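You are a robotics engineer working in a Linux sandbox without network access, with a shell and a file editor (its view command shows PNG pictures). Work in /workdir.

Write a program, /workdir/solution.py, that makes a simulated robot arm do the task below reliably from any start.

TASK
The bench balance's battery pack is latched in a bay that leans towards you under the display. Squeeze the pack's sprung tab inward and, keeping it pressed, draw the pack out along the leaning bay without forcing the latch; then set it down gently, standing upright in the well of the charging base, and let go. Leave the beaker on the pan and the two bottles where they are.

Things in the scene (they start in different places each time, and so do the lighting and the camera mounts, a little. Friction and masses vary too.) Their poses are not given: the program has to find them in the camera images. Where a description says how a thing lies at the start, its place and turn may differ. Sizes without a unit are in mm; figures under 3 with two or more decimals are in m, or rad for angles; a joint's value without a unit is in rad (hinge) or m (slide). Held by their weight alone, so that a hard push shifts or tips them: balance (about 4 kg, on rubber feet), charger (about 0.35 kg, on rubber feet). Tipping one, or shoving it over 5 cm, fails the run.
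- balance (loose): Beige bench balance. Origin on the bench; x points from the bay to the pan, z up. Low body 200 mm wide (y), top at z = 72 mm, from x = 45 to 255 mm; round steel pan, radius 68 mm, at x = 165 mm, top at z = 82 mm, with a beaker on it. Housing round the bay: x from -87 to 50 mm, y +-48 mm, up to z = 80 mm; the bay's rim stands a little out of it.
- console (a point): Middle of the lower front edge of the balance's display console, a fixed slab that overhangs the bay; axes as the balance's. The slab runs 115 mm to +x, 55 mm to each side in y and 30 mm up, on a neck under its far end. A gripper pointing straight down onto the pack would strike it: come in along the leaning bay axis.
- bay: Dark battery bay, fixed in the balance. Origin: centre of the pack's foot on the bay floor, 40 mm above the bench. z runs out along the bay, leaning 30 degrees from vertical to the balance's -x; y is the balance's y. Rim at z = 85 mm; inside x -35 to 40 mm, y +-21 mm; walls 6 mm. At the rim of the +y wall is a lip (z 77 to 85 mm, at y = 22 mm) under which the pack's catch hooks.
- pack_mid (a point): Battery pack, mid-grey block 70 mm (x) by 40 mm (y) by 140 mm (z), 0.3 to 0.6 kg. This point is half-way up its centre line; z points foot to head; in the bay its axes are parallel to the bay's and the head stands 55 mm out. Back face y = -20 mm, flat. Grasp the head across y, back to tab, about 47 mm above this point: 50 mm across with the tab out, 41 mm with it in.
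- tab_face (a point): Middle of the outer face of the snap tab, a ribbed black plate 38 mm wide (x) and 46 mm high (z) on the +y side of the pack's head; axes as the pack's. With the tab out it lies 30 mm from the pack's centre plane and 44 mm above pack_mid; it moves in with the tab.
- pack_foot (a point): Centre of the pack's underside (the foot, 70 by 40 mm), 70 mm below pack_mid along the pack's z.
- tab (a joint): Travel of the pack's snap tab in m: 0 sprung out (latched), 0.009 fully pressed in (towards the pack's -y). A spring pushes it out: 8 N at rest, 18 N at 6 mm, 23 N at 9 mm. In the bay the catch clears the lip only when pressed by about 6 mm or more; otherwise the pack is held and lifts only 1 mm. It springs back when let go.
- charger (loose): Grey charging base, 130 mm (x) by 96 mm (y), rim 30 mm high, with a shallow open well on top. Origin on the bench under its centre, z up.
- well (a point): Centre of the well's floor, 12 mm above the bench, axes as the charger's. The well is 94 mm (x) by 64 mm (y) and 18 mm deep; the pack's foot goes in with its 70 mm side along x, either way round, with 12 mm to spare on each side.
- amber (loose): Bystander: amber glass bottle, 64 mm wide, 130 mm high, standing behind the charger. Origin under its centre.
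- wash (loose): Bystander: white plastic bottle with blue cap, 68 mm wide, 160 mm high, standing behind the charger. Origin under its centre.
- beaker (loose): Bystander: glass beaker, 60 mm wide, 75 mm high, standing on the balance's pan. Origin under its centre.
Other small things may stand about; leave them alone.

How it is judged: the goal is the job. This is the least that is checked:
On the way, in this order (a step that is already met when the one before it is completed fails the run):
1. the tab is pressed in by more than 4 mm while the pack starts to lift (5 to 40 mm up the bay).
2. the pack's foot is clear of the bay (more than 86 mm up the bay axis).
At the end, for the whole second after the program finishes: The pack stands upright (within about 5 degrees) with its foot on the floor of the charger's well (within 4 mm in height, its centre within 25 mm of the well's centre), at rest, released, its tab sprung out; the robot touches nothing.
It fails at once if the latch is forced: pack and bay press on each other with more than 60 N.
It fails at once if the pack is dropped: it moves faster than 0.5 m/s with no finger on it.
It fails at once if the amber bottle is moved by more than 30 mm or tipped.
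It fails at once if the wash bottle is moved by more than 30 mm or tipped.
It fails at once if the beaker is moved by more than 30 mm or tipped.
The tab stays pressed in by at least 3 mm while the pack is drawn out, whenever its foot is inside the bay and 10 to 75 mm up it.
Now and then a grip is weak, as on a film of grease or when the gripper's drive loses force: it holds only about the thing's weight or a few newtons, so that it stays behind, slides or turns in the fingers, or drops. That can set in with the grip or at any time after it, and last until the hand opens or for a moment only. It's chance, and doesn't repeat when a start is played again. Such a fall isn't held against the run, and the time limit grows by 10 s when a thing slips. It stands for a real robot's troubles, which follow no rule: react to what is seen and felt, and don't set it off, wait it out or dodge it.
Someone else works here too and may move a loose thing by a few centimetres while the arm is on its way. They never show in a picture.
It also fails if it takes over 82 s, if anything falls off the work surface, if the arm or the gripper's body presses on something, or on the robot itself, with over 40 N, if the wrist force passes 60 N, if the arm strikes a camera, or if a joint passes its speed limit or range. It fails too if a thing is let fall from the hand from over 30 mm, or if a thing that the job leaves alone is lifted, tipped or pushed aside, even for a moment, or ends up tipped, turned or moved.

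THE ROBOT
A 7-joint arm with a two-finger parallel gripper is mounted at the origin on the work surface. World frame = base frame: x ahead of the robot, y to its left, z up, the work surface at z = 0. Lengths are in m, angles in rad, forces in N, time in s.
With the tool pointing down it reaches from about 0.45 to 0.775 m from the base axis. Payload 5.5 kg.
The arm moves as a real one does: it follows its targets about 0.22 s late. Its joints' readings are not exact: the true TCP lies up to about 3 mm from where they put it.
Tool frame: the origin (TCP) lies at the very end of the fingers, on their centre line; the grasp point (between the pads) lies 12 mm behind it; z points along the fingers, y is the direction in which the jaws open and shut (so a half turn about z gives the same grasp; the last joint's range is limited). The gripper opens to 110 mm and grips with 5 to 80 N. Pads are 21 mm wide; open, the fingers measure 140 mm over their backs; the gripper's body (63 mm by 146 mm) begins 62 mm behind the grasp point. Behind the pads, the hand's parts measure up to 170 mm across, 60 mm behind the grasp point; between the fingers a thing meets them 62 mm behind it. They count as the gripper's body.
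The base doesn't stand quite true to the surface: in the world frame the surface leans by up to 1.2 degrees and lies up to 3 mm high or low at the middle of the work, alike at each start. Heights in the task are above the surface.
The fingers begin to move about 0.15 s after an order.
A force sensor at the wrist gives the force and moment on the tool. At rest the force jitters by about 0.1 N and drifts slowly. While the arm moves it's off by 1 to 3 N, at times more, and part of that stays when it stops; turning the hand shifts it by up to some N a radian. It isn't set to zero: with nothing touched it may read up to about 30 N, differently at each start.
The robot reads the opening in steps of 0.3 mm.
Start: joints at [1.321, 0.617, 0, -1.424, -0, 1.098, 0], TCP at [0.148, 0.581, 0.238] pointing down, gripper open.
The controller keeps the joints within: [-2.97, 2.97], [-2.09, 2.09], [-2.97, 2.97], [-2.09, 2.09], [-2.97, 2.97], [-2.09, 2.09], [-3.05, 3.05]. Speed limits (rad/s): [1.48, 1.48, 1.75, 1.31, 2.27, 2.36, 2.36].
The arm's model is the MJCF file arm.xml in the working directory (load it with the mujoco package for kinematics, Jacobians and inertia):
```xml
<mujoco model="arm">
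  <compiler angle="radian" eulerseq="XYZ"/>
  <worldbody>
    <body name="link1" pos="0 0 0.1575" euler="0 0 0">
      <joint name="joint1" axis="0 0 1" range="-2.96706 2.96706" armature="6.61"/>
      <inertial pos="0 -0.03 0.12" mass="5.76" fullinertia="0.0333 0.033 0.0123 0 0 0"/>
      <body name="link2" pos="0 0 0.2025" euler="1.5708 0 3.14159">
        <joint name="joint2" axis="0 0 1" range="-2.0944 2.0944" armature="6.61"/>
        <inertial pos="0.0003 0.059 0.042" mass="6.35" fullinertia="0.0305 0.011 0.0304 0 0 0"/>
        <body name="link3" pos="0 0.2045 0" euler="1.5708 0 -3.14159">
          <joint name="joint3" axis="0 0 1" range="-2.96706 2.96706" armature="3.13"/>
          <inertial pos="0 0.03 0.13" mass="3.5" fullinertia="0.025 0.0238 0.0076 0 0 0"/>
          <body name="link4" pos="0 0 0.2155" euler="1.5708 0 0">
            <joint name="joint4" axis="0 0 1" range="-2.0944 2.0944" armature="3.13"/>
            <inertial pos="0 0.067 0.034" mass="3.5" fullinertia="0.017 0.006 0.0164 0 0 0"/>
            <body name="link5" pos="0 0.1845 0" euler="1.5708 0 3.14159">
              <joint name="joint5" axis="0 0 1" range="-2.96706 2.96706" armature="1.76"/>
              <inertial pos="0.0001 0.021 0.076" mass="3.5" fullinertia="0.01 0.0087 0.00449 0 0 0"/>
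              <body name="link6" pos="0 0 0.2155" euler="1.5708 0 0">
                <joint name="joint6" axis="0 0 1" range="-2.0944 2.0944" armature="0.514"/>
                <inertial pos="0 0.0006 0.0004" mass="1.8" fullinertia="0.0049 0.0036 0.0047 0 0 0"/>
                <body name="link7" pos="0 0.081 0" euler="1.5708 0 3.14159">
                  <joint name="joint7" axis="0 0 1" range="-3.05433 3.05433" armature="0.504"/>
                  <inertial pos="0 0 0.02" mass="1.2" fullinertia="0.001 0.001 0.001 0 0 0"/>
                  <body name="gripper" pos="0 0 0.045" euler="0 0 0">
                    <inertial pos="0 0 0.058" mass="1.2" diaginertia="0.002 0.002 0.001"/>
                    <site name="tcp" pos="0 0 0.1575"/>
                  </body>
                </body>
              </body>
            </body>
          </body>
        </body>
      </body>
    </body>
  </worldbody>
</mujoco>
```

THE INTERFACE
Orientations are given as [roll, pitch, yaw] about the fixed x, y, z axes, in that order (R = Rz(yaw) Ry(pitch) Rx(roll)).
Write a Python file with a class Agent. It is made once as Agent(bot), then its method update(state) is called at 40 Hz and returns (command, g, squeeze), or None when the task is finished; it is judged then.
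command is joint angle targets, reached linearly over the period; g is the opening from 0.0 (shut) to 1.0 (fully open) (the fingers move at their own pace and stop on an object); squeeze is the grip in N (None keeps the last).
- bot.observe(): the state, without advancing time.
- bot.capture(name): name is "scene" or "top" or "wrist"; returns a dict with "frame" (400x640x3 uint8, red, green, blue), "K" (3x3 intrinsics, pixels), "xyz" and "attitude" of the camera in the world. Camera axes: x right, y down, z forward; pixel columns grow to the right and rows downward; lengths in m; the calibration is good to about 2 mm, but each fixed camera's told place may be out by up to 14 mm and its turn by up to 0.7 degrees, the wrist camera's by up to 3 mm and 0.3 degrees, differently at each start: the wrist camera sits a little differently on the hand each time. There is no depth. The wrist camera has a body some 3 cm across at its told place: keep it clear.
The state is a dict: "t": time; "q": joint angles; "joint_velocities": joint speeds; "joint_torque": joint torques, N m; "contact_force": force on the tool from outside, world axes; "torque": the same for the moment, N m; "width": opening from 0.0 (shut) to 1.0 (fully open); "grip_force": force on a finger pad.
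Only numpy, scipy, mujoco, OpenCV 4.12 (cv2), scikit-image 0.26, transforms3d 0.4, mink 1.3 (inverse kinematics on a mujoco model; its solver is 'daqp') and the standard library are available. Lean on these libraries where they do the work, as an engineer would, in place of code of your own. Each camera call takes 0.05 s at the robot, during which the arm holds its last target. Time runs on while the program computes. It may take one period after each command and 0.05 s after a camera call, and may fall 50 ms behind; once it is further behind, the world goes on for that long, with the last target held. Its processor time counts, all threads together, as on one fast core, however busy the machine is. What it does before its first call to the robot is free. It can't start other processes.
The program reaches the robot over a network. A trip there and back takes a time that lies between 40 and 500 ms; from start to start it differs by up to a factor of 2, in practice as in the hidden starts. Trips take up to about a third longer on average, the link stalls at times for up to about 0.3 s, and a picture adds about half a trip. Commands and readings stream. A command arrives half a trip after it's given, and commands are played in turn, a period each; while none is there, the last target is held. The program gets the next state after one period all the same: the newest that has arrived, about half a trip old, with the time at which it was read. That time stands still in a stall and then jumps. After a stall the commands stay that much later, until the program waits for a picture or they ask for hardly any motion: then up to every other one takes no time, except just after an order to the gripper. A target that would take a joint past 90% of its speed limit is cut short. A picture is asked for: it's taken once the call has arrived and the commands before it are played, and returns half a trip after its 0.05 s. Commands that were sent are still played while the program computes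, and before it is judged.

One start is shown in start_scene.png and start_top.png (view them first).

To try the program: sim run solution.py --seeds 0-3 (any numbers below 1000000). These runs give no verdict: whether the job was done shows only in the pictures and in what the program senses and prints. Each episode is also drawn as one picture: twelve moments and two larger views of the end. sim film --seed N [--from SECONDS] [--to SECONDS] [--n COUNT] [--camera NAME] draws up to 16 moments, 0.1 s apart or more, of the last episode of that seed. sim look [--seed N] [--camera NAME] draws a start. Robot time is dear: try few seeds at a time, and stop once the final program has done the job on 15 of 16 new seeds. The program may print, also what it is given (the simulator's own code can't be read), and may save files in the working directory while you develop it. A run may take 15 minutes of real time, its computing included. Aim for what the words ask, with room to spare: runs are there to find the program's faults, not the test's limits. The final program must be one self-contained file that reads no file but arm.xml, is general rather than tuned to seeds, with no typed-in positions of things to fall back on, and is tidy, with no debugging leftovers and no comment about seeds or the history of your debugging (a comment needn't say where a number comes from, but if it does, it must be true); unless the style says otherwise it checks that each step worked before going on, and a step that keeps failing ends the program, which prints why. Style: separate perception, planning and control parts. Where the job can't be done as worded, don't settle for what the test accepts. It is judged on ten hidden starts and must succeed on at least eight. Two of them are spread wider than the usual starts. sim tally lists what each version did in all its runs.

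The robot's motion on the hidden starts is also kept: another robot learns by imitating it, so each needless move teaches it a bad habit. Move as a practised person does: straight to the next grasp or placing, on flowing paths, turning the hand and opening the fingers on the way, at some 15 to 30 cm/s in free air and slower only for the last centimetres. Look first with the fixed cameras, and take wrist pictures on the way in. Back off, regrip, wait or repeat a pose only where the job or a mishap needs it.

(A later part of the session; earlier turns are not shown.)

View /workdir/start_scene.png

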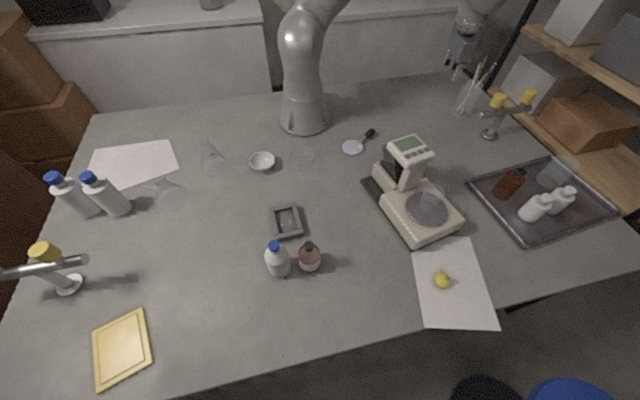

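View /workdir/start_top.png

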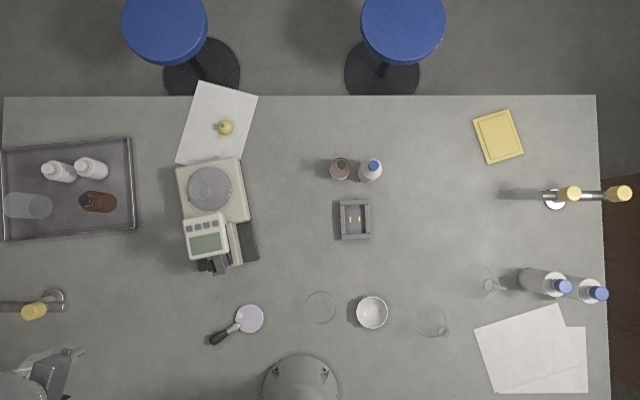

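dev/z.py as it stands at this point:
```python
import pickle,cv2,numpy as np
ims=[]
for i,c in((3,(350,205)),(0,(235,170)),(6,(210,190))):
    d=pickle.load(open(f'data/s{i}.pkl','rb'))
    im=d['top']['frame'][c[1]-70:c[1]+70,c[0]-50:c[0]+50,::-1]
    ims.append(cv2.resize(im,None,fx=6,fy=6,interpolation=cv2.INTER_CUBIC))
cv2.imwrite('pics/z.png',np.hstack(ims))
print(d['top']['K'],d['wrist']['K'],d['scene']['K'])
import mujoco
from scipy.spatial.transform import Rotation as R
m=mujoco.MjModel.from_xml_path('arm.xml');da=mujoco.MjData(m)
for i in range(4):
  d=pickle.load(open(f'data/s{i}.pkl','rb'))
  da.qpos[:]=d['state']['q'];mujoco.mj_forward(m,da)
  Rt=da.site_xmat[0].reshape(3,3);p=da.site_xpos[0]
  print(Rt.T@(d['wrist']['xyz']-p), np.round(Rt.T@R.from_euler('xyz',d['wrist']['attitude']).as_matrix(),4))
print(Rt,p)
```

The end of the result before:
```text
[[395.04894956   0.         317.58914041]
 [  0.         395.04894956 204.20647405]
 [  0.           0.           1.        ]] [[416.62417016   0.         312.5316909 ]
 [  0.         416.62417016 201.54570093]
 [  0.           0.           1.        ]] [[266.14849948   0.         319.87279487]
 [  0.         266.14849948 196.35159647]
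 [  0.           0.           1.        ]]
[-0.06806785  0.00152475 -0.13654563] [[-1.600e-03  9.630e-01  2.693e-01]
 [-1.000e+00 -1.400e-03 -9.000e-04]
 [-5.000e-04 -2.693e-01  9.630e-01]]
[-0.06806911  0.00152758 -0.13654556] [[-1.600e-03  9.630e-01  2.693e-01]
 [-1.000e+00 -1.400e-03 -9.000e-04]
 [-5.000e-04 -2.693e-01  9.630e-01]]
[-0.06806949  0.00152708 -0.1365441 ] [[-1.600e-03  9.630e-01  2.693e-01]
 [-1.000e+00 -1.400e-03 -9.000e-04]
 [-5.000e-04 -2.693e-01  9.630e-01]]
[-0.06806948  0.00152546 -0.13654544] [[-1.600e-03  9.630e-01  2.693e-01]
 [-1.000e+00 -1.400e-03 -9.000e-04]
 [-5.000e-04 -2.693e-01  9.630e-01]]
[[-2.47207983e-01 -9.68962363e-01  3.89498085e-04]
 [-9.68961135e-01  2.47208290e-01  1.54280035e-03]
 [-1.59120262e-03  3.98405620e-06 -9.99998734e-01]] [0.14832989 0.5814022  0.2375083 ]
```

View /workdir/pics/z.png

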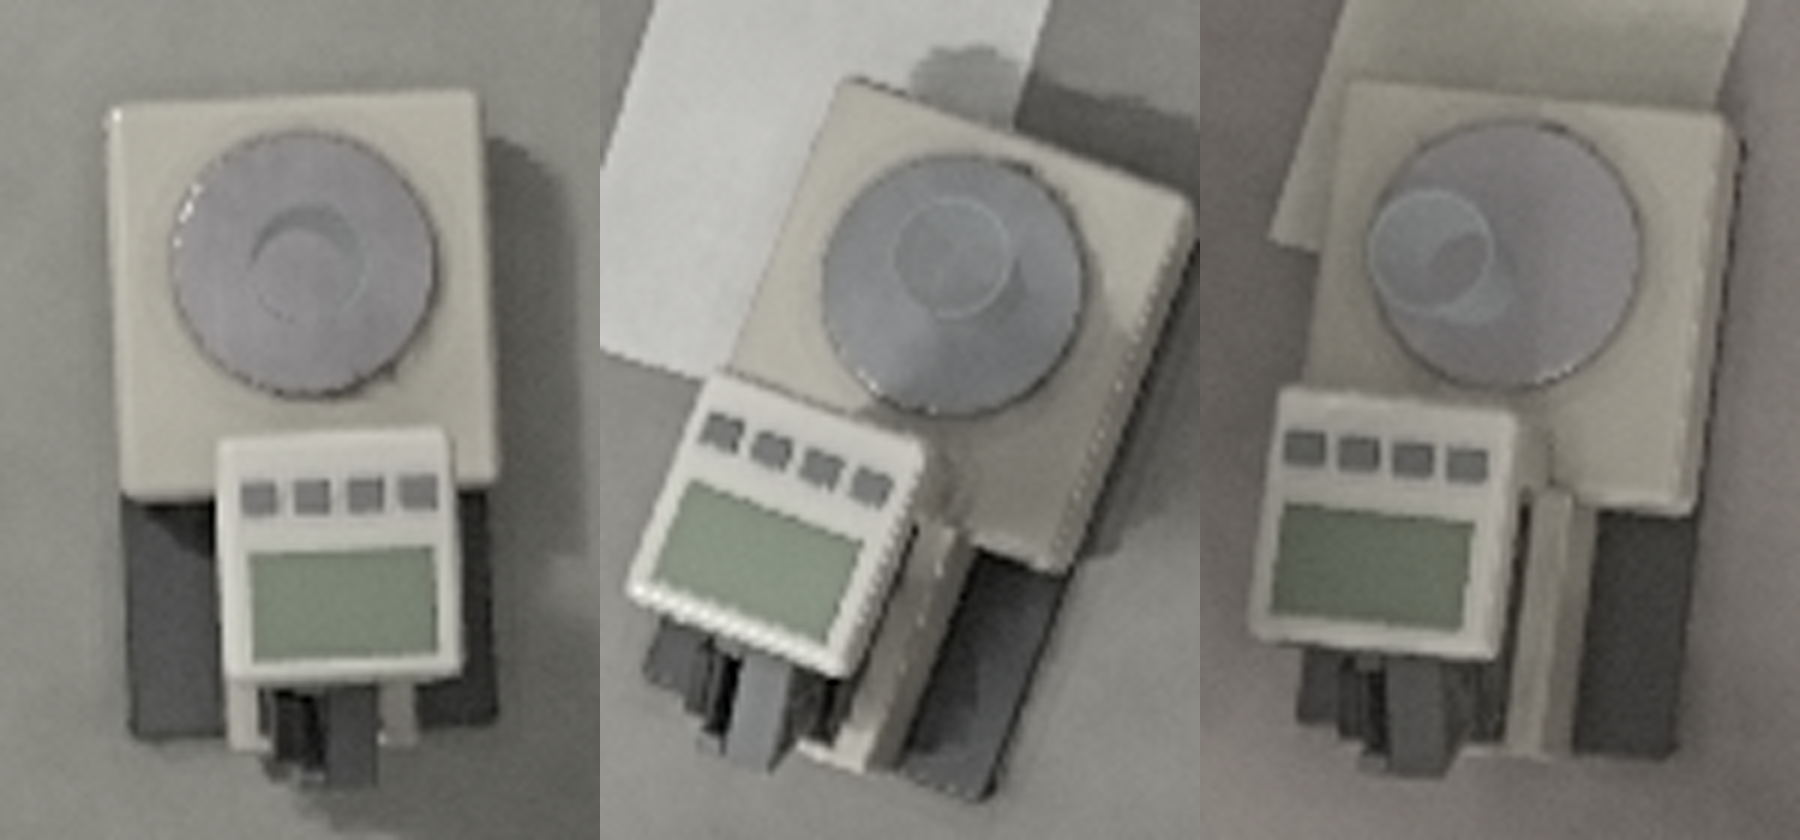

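```bash
cd /workdir; cat > dev/m1.py <<'E'
import pickle,cv2,numpy as np
from scipy.spatial.transform import Rotation as R
from scipy.optimize import least_squares
def proj(c,P):
    Rm=R.from_euler('xyz',c['attitude']).as_matrix();X=(P-c['xyz'])@Rm;return (X/X[:,2:])@c['K'].T[:,:2]
obs=[(3,(350,205),0,dict(pan=(304,264),b1=(108,98),b2=(479,89),c=[(226,684),(464,674),(449,427),(217,436)],d=[(253,662),(438,655),(434,545),(249,551)])),
(0,(235,170),600,dict(pan=(954,286),b1=(848,77),b2=(1195,203),c=[(622,600),(843,682),(930,443),(712,370)],d=[(648,580),(826,644),(864,543),(690,479)])),
(6,(210,190),1200,dict(pan=(1504,255),b1=(1345,80),b2=(1728,116),c=[(1248,640),(1495,662),(1518,411),(1280,387)],d=[(1270,616),(1462,634),(1474,521),(1281,503)]))]
D={i:pickle.load(open(f'data/s{i}.pkl','rb')) for i,*_ in obs}
def res(x):
    cx,cz,d0,d1,dy=x[:5];r=[]
    for k,(i,c,o,ob) in enumerate(obs):
        px,py,a=x[5+3*k:8+3*k]
        P=np.array([[.165,0,.082],[.255,.1,.07],[.255,-.1,.07],[cx,.055,cz],[cx,-.055,cz],[cx+.115,-.055,cz],[cx+.115,.055,cz],[d0,dy,cz],[d0,-dy,cz],[d1,-dy,cz],[d1,dy,cz]])
        W=P@R.from_euler('z',a).as_matrix().T+[px,py,0]
        u=(np.array([ob['pan'],ob['b1'],ob['b2'],*ob['c'],*ob['d']])-[o,0]+.5)/6-.5+[c[0]-50,c[1]-70]
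        r.append((proj(D[i]['top'],W)-u).ravel())
    return np.concatenate(r)
s=least_squares(res,[-.04,.23,-.03,.02,.04]+[.5,0,0]*3);print(s.x.round(4),np.std(s.fun))
E
python dev/m1.py
```

```text
[-0.0394  0.2247 -0.0273  0.0225  0.0424  0.4815 -0.1688  0.0493  0.6105
  0.2404 -0.3563  0.5538  0.2798 -0.0821] 0.6364425810156012
```

```bash
cd /workdir; cat > dev/z.py <<'E'
import pickle,cv2,numpy as np
ims=[]
C=[(292,119),(728,181),(1550,180),(134,552),(924,548),(1297,584),(319,940),(681,903),(1593,905),(160,1233),(1050,1242),(1517,1297)]
for i,c in enumerate(C):
    d=pickle.load(open(f'data/s{i}.pkl','rb'))
    c=(int(c[0]%600/1.5+130),int(c[1]%360/1.5+90))
    im=d['top']['frame'][c[1]-32:c[1]+32,c[0]-30:c[0]+30,::-1]
    ims.append(cv2.resize(im,None,fx=6,fy=6,interpolation=cv2.INTER_CUBIC))
cv2.imwrite('pics/z.png',np.vstack([np.hstack(ims[k:k+4]) for k in range(0,12,4)]))
E
python dev/z.py
```

View /workdir/pics/z.png

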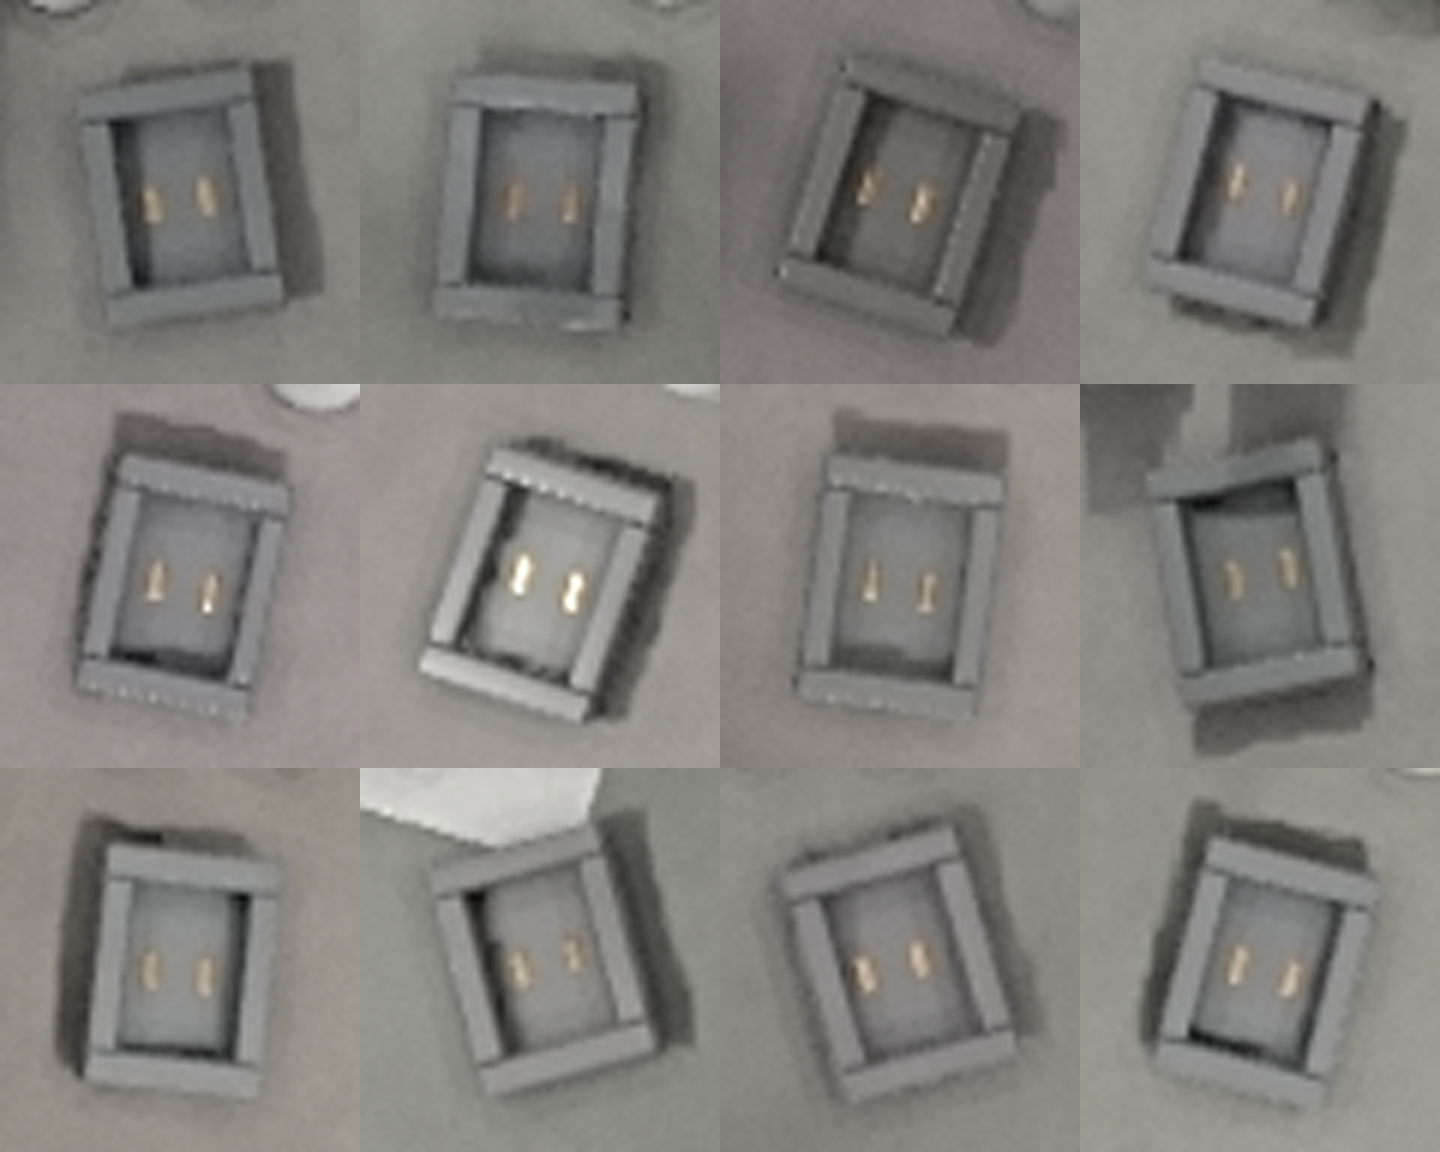

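```bash
cd /workdir; cat > dev/lib.py <<'E'
import pickle,cv2,numpy as np,time
from scipy.spatial.transform import Rotation as Rot
cv2.setNumThreads(1)
def pose(p,R=np.eye(3)):
    T=np.eye(4);T[:3,:3]=R;T[:3,3]=p;return T
def rot(ax,a): return Rot.from_euler(ax,a).as_matrix()
def camT(c): return pose(c['xyz'],rot('xyz',c['attitude']))
def proj(c,P):
    T=camT(c);X=(P-T[:3,3])@T[:3,:3];return (X/X[...,2:])@c['K'].T[:,:2]
def rect(c,img,T,half,res):
    n=int(2*half/res)+1
    A=np.array([[res,0,-half],[0,res,-half],[0,0,0],[0,0,1]])
    H=c['K']@(np.linalg.inv(camT(c))@T@A)[:3]
    return cv2.warpPerspective(img,H,(n,n),flags=cv2.INTER_LINEAR|cv2.WARP_INVERSE_MAP,borderMode=cv2.BORDER_REPLICATE)
def paint(patches,res):
    x0,x1,y0,y1,_=patches[0];k=8
    xs=np.arange(int(round((x1-x0)/res))*k)*res/k+x0;ys=np.arange(int(round((y1-y0)/res))*k)*res/k+y0
    im=np.zeros((len(ys),len(xs),3),np.float32)
    for a,b,c,d,v in patches: im[np.ix_((ys>=c)&(ys<d),(xs>=a)&(xs<b))]=v
    return cv2.GaussianBlur(cv2.resize(im,None,fx=1/k,fy=1/k,interpolation=cv2.INTER_AREA),(0,0),.6),np.array([x0,y0])+res/2
def feat(rgb):
    f=rgb.astype(np.float32);return cv2.transform(f,np.array([[.33,.33,.33],[3,0,-3],[-1.5,3,-1.5]],np.float32))
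W=(190,190,180)
CON=[(-.037,.074,-.053,.053,W),(-.0273,.0225,-.0424,.0424,(125,138,115))]+[(.039,.055,y-.008,y+.008,(115,115,115)) for y in(-.036,-.012,.012,.036)]
CH=[(-.062,.062,-.046,.046,(135,135,137)),(-.047,.047,-.032,.032,(95,95,97)),(-.041,.041,-.026,.026,(120,120,122))]+[(-.01,.01,y-.003,y+.003,(200,170,120)) for y in(-.014,.014)]
def find(c,patches,z,res=.004):
    t,o=paint(patches,res);t=feat(t);img=feat(c['frame']);out=[]
    for a in np.radians(np.arange(-90,90,7.5)):
        T=pose([.6,0,z],rot('z',a));half=.6
        s=cv2.matchTemplate(rect(c,img,T,half,res),t,cv2.TM_CCOEFF_NORMED)
        _,m,_,l=cv2.minMaxLoc(s)
        p=np.array(l)*res-half-o
        out.append((m,*(T@[*p,0,1])[:2],a))
    out=np.array(sorted(out,reverse=True))
    far=[o[0] for o in out if np.hypot(*(o[1:3]-out[0,1:3]))>.04]
    return out[0],max(far+[0])
if __name__=='__main__':
  for i in range(12):
    d=pickle.load(open(f'data/s{i}.pkl','rb'));t=time.time()
    b,fb=find(d['top'],CON,.225);c,fc=find(d['top'],CH,.022)
    u=np.array([np.cos(b[3]),np.sin(b[3]),0]);o=np.array([b[1],b[2],0])
    def wd(th,s):
        g=o+u*(-(.117+s)*.5)+[0,0,.04+(.117+s)*.866];w=g+.2715*(-u*np.sin(th)+[0,0,np.cos(th)]);return round(np.linalg.norm(w-[0,0,.36]),3)
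    print(i,b.round(3),round(fb,2),c.round(3),round(fc,2),'r',np.hypot(b[1],b[2]).round(3),np.hypot(c[1],c[2]).round(3),[(wd(np.radians(t),0),wd(np.radians(t),.095)) for t in(30,10)].__repr__().replace('np.float64',''),round(time.time()-t,2))
E
python dev/lib.py
```

```text
0 [ 0.882  0.612  0.241 -0.393] 0.45 [ 0.665  0.706 -0.067  0.131] 0.3 r 0.658 0.709 [((0.535), (0.521)), ((0.588), (0.573))] 0.85
1 [ 0.846  0.65  -0.128  0.262] 0.43 [0.649 0.56  0.272 0.   ] 0.45 r 0.663 0.623 [((0.496), (0.469)), ((0.572), (0.545))] 0.86
2 [ 0.868  0.613  0.178 -0.262] 0.49 [ 0.687  0.569 -0.162 -0.262] 0.28 r 0.639 0.592 [((0.483), (0.46)), ((0.553), (0.53))] 0.84
3 [ 0.799  0.483 -0.169  0.   ] 0.45 [ 0.591  0.521  0.261 -0.262] 0.44 r 0.512 0.583 [((0.335), (0.311)), ((0.416), (0.393))] 0.89
4 [ 0.872  0.5    0.249 -0.262] 0.43 [ 0.667  0.561 -0.147 -0.262] 0.44 r 0.559 0.58 [((0.433), (0.422)), ((0.487), (0.474))] 0.96
5 [ 0.89   0.456 -0.164 -0.131] 0.49 [ 0.478  0.472  0.339 -0.393] 0.43 r 0.485 0.581 [((0.298), (0.272)), ((0.385), (0.361))] 0.93
6 [ 0.842  0.556  0.283 -0.131] 0.46 [ 0.68   0.501 -0.14  -0.131] 0.33 r 0.624 0.52 [((0.477), (0.457)), ((0.542), (0.522))] 0.82
7 [ 0.803  0.434 -0.302 -0.131] 0.5 [0.587 0.559 0.399 0.262] 0.44 r 0.529 0.687 [((0.368), (0.347)), ((0.44), (0.42))] 1.05
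8 [0.9   0.493 0.194 0.262] 0.46 [ 0.605  0.561 -0.297 -0.131] 0.46 r 0.53 0.635 [((0.338), (0.307)), ((0.428), (0.4))] 0.99
9 [ 0.881  0.702 -0.08   0.131] 0.43 [0.581 0.653 0.234 0.262] 0.32 r 0.707 0.694 [((0.521), (0.486)), ((0.607), (0.575))] 0.98
10 [ 0.899  0.541  0.23  -0.262] 0.43 [ 0.726  0.597 -0.374  0.262] 0.34 r 0.588 0.704 [((0.451), (0.436)), ((0.511), (0.494))] 1.03
11 [ 0.864  0.51   0.209 -0.262] 0.4 [ 0.67   0.451 -0.109 -0.262] 0.32 r 0.551 0.464 [((0.414), (0.4)), ((0.474), (0.459))] 1.17
```

```bash
cd /workdir; cat > dev/explore.py <<'E'
import sys;sys.path.insert(0,'/workdir/dev')
from lib import *
import mujoco,mink
m=mujoco.MjModel.from_xml_path('arm.xml');cf=mink.Configuration(m)
ft=mink.FrameTask('tcp','site',1,.3,lm_damping=.1);pt=mink.PostureTask(m,[0,0,.003,0,.003,0,0.001]);pt.set_target(np.zeros(7))
def ik(T,q):
    cf.update(q);ft.set_target(mink.SE3.from_matrix(T))
    for _ in range(60): cf.integrate_inplace(mink.solve_ik(cf,[ft,pt],1,'daqp',1e-6),1)
    print('err',np.abs(ft.compute_error(cf)).max().round(4),cf.q.round(2));return cf.q.copy()
DOWN=np.diag([-1.,1,-1])
class Agent:
    def __init__(s,bot): s.bot=bot;s.g=s.run();s.log=[];s.pics=[]
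    def update(s,st):
        s.st=st;s.log.append(st);return next(s.g,None)
    def go(s,T,g=1.):
        q1=ik(T,s.q);n=int(40*max(1,np.abs(q1-s.q).max()/.45))
        for k in range(1,n+1):
            u=k/n;yield s.q+(q1-s.q)*u*u*(3-2*u),g,20
        s.q=q1
        for k in range(16): yield q1,g,20
        c=s.bot.capture('wrist');c['state']=s.bot.observe();s.pics.append(c)
    def run(s):
        s.q=s.st['q'];c=s.bot.capture('top');b,_=find(c,CON,.225);ch,_=find(c,CH,.022)
        B=pose([b[1],b[2],0],rot('z',b[3]));C=pose([ch[1],ch[2],0],rot('z',ch[3]))
        yield from s.go(pose([.2,.55,.33],rot('z',1.3)@DOWN))
        for p,th,rl,g in(((-.14,0,.30),30,0,1),((-.11,0,.26),25,0,.7),((-.09,0,.30),0,0,.7),((-.12,.09,.27),25,30,.5),((-.12,-.09,.27),25,-30,1)):
            yield from s.go(B@pose(p,rot('z',np.radians(-rl))@rot('y',-np.radians(th))@DOWN),g)
        yield from s.go(C@pose((0,0,.30),DOWN))
        yield from s.go(C@pose((0,0,.20),DOWN))
        pickle.dump(dict(top=c,B=B,C=C,pics=s.pics,log=s.log),open('/workdir/data/ex.pkl','wb'))
E
sim run dev/explore.py --seeds 2; cp data/ex.pkl data/ex2.pkl; python - <<'E'
import pickle,cv2,numpy as np
d=pickle.load(open('data/ex2.pkl','rb'));ims=[c['frame'][...,::-1] for c in d['pics']]
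cv2.imwrite('pics/z.png',np.vstack([np.hstack(ims[k:k+2]) for k in range(0,8,2)]))
E
```

View /workdir/pics/z.png

```text
seed 2: ran (21.38 s, 0.62 s of it while the program computed)
  peaks (forces smoothed over 0.04 s; joint_speed as a share of its limit): {'wrist_N': 2.13, 'joint_speed': 0.48}
  printed:
    err 0.0 [ 1.22  0.5   0.   -1.36 -0.    1.28 -0.08]
    err 0.0001 [ 0.83  0.23 -0.23 -1.94 -0.55  0.71  1.26]
    err 0.0001 [ 0.76  0.34 -0.27 -1.88 -0.36  0.65  1.05]
    err 0.0 [ 0.38  0.48 -0.02 -1.48  0.01  1.19  0.62]
    err 0.0001 [ 0.91  0.58 -0.28 -1.49 -0.32  1.06  1.62]
    err 0.0077 [ 0.24  0.14  0.   -2.09  0.01  0.48 -0.02]
    err 0.0 [-0.28  0.54  0.   -1.38 -0.    1.22 -0.01]
    err 0.0 [-0.28  0.64  0.   -1.48 -0.    1.01 -0.01]
seed 2 drawn, picture: /workdir/pics/film_13_2.png
1 run
```

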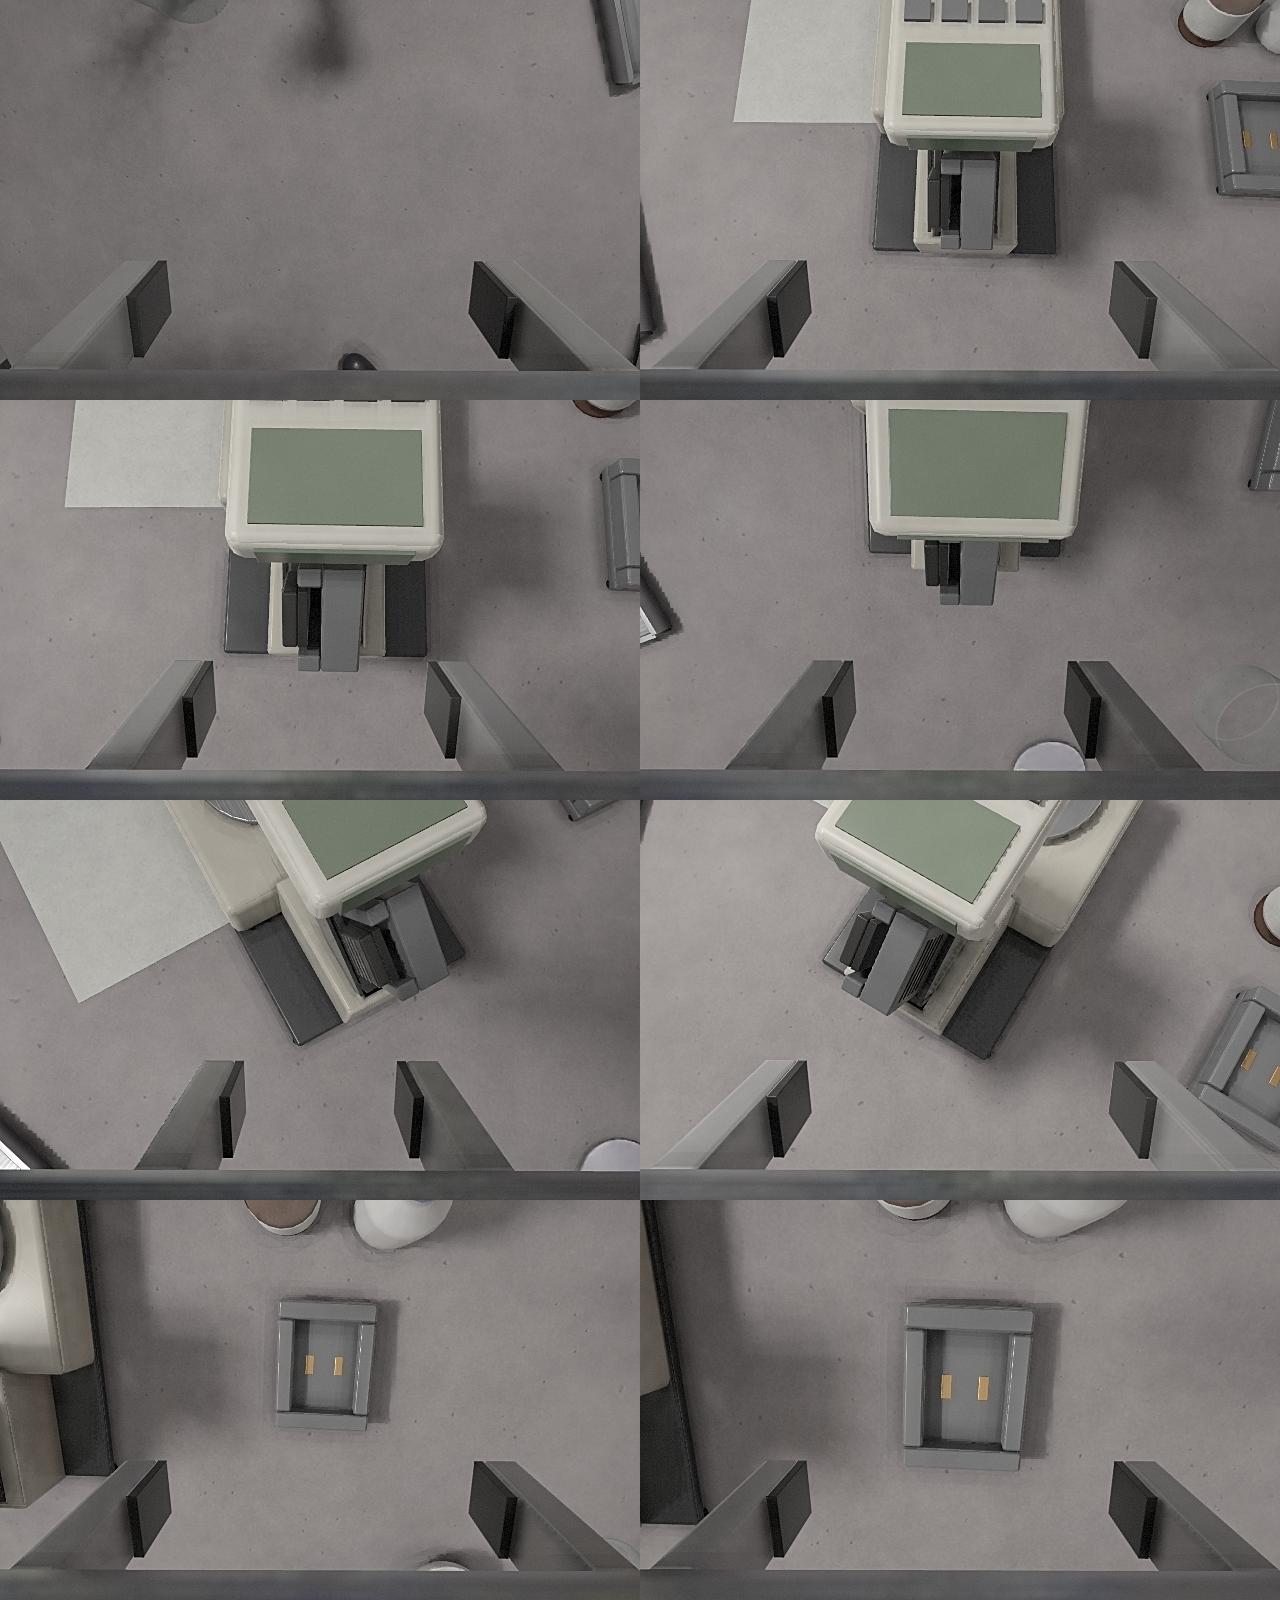

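```bash
cd /workdir; python - <<'E'
import pickle,cv2,numpy as np
d=pickle.load(open('data/ex2.pkl','rb'))
def crop(k,x,y,w=300,h=290):
    im=d['pics'][k]['frame'][y:y+h,x:x+w,::-1];im=np.clip(255*(im/255.)**.7,0,255).astype(np.uint8)
    return cv2.resize(im,None,fx=3,fy=3,interpolation=cv2.INTER_CUBIC)
cv2.imwrite('pics/z.png',np.vstack([np.hstack([crop(1,180,0),crop(2,180,0)]),np.hstack([crop(4,200,0),crop(5,150,0)])]))
cv2.imwrite('pics/z2.png',np.vstack([np.hstack([crop(3,180,0),crop(7,180,50)]),np.hstack([crop(2,0,230,300,170),crop(2,340,230,300,170)])]))
E
```

View /workdir/pics/z.png

View /workdir/pics/z2.png

View /workdir/pics/film_13_2.png

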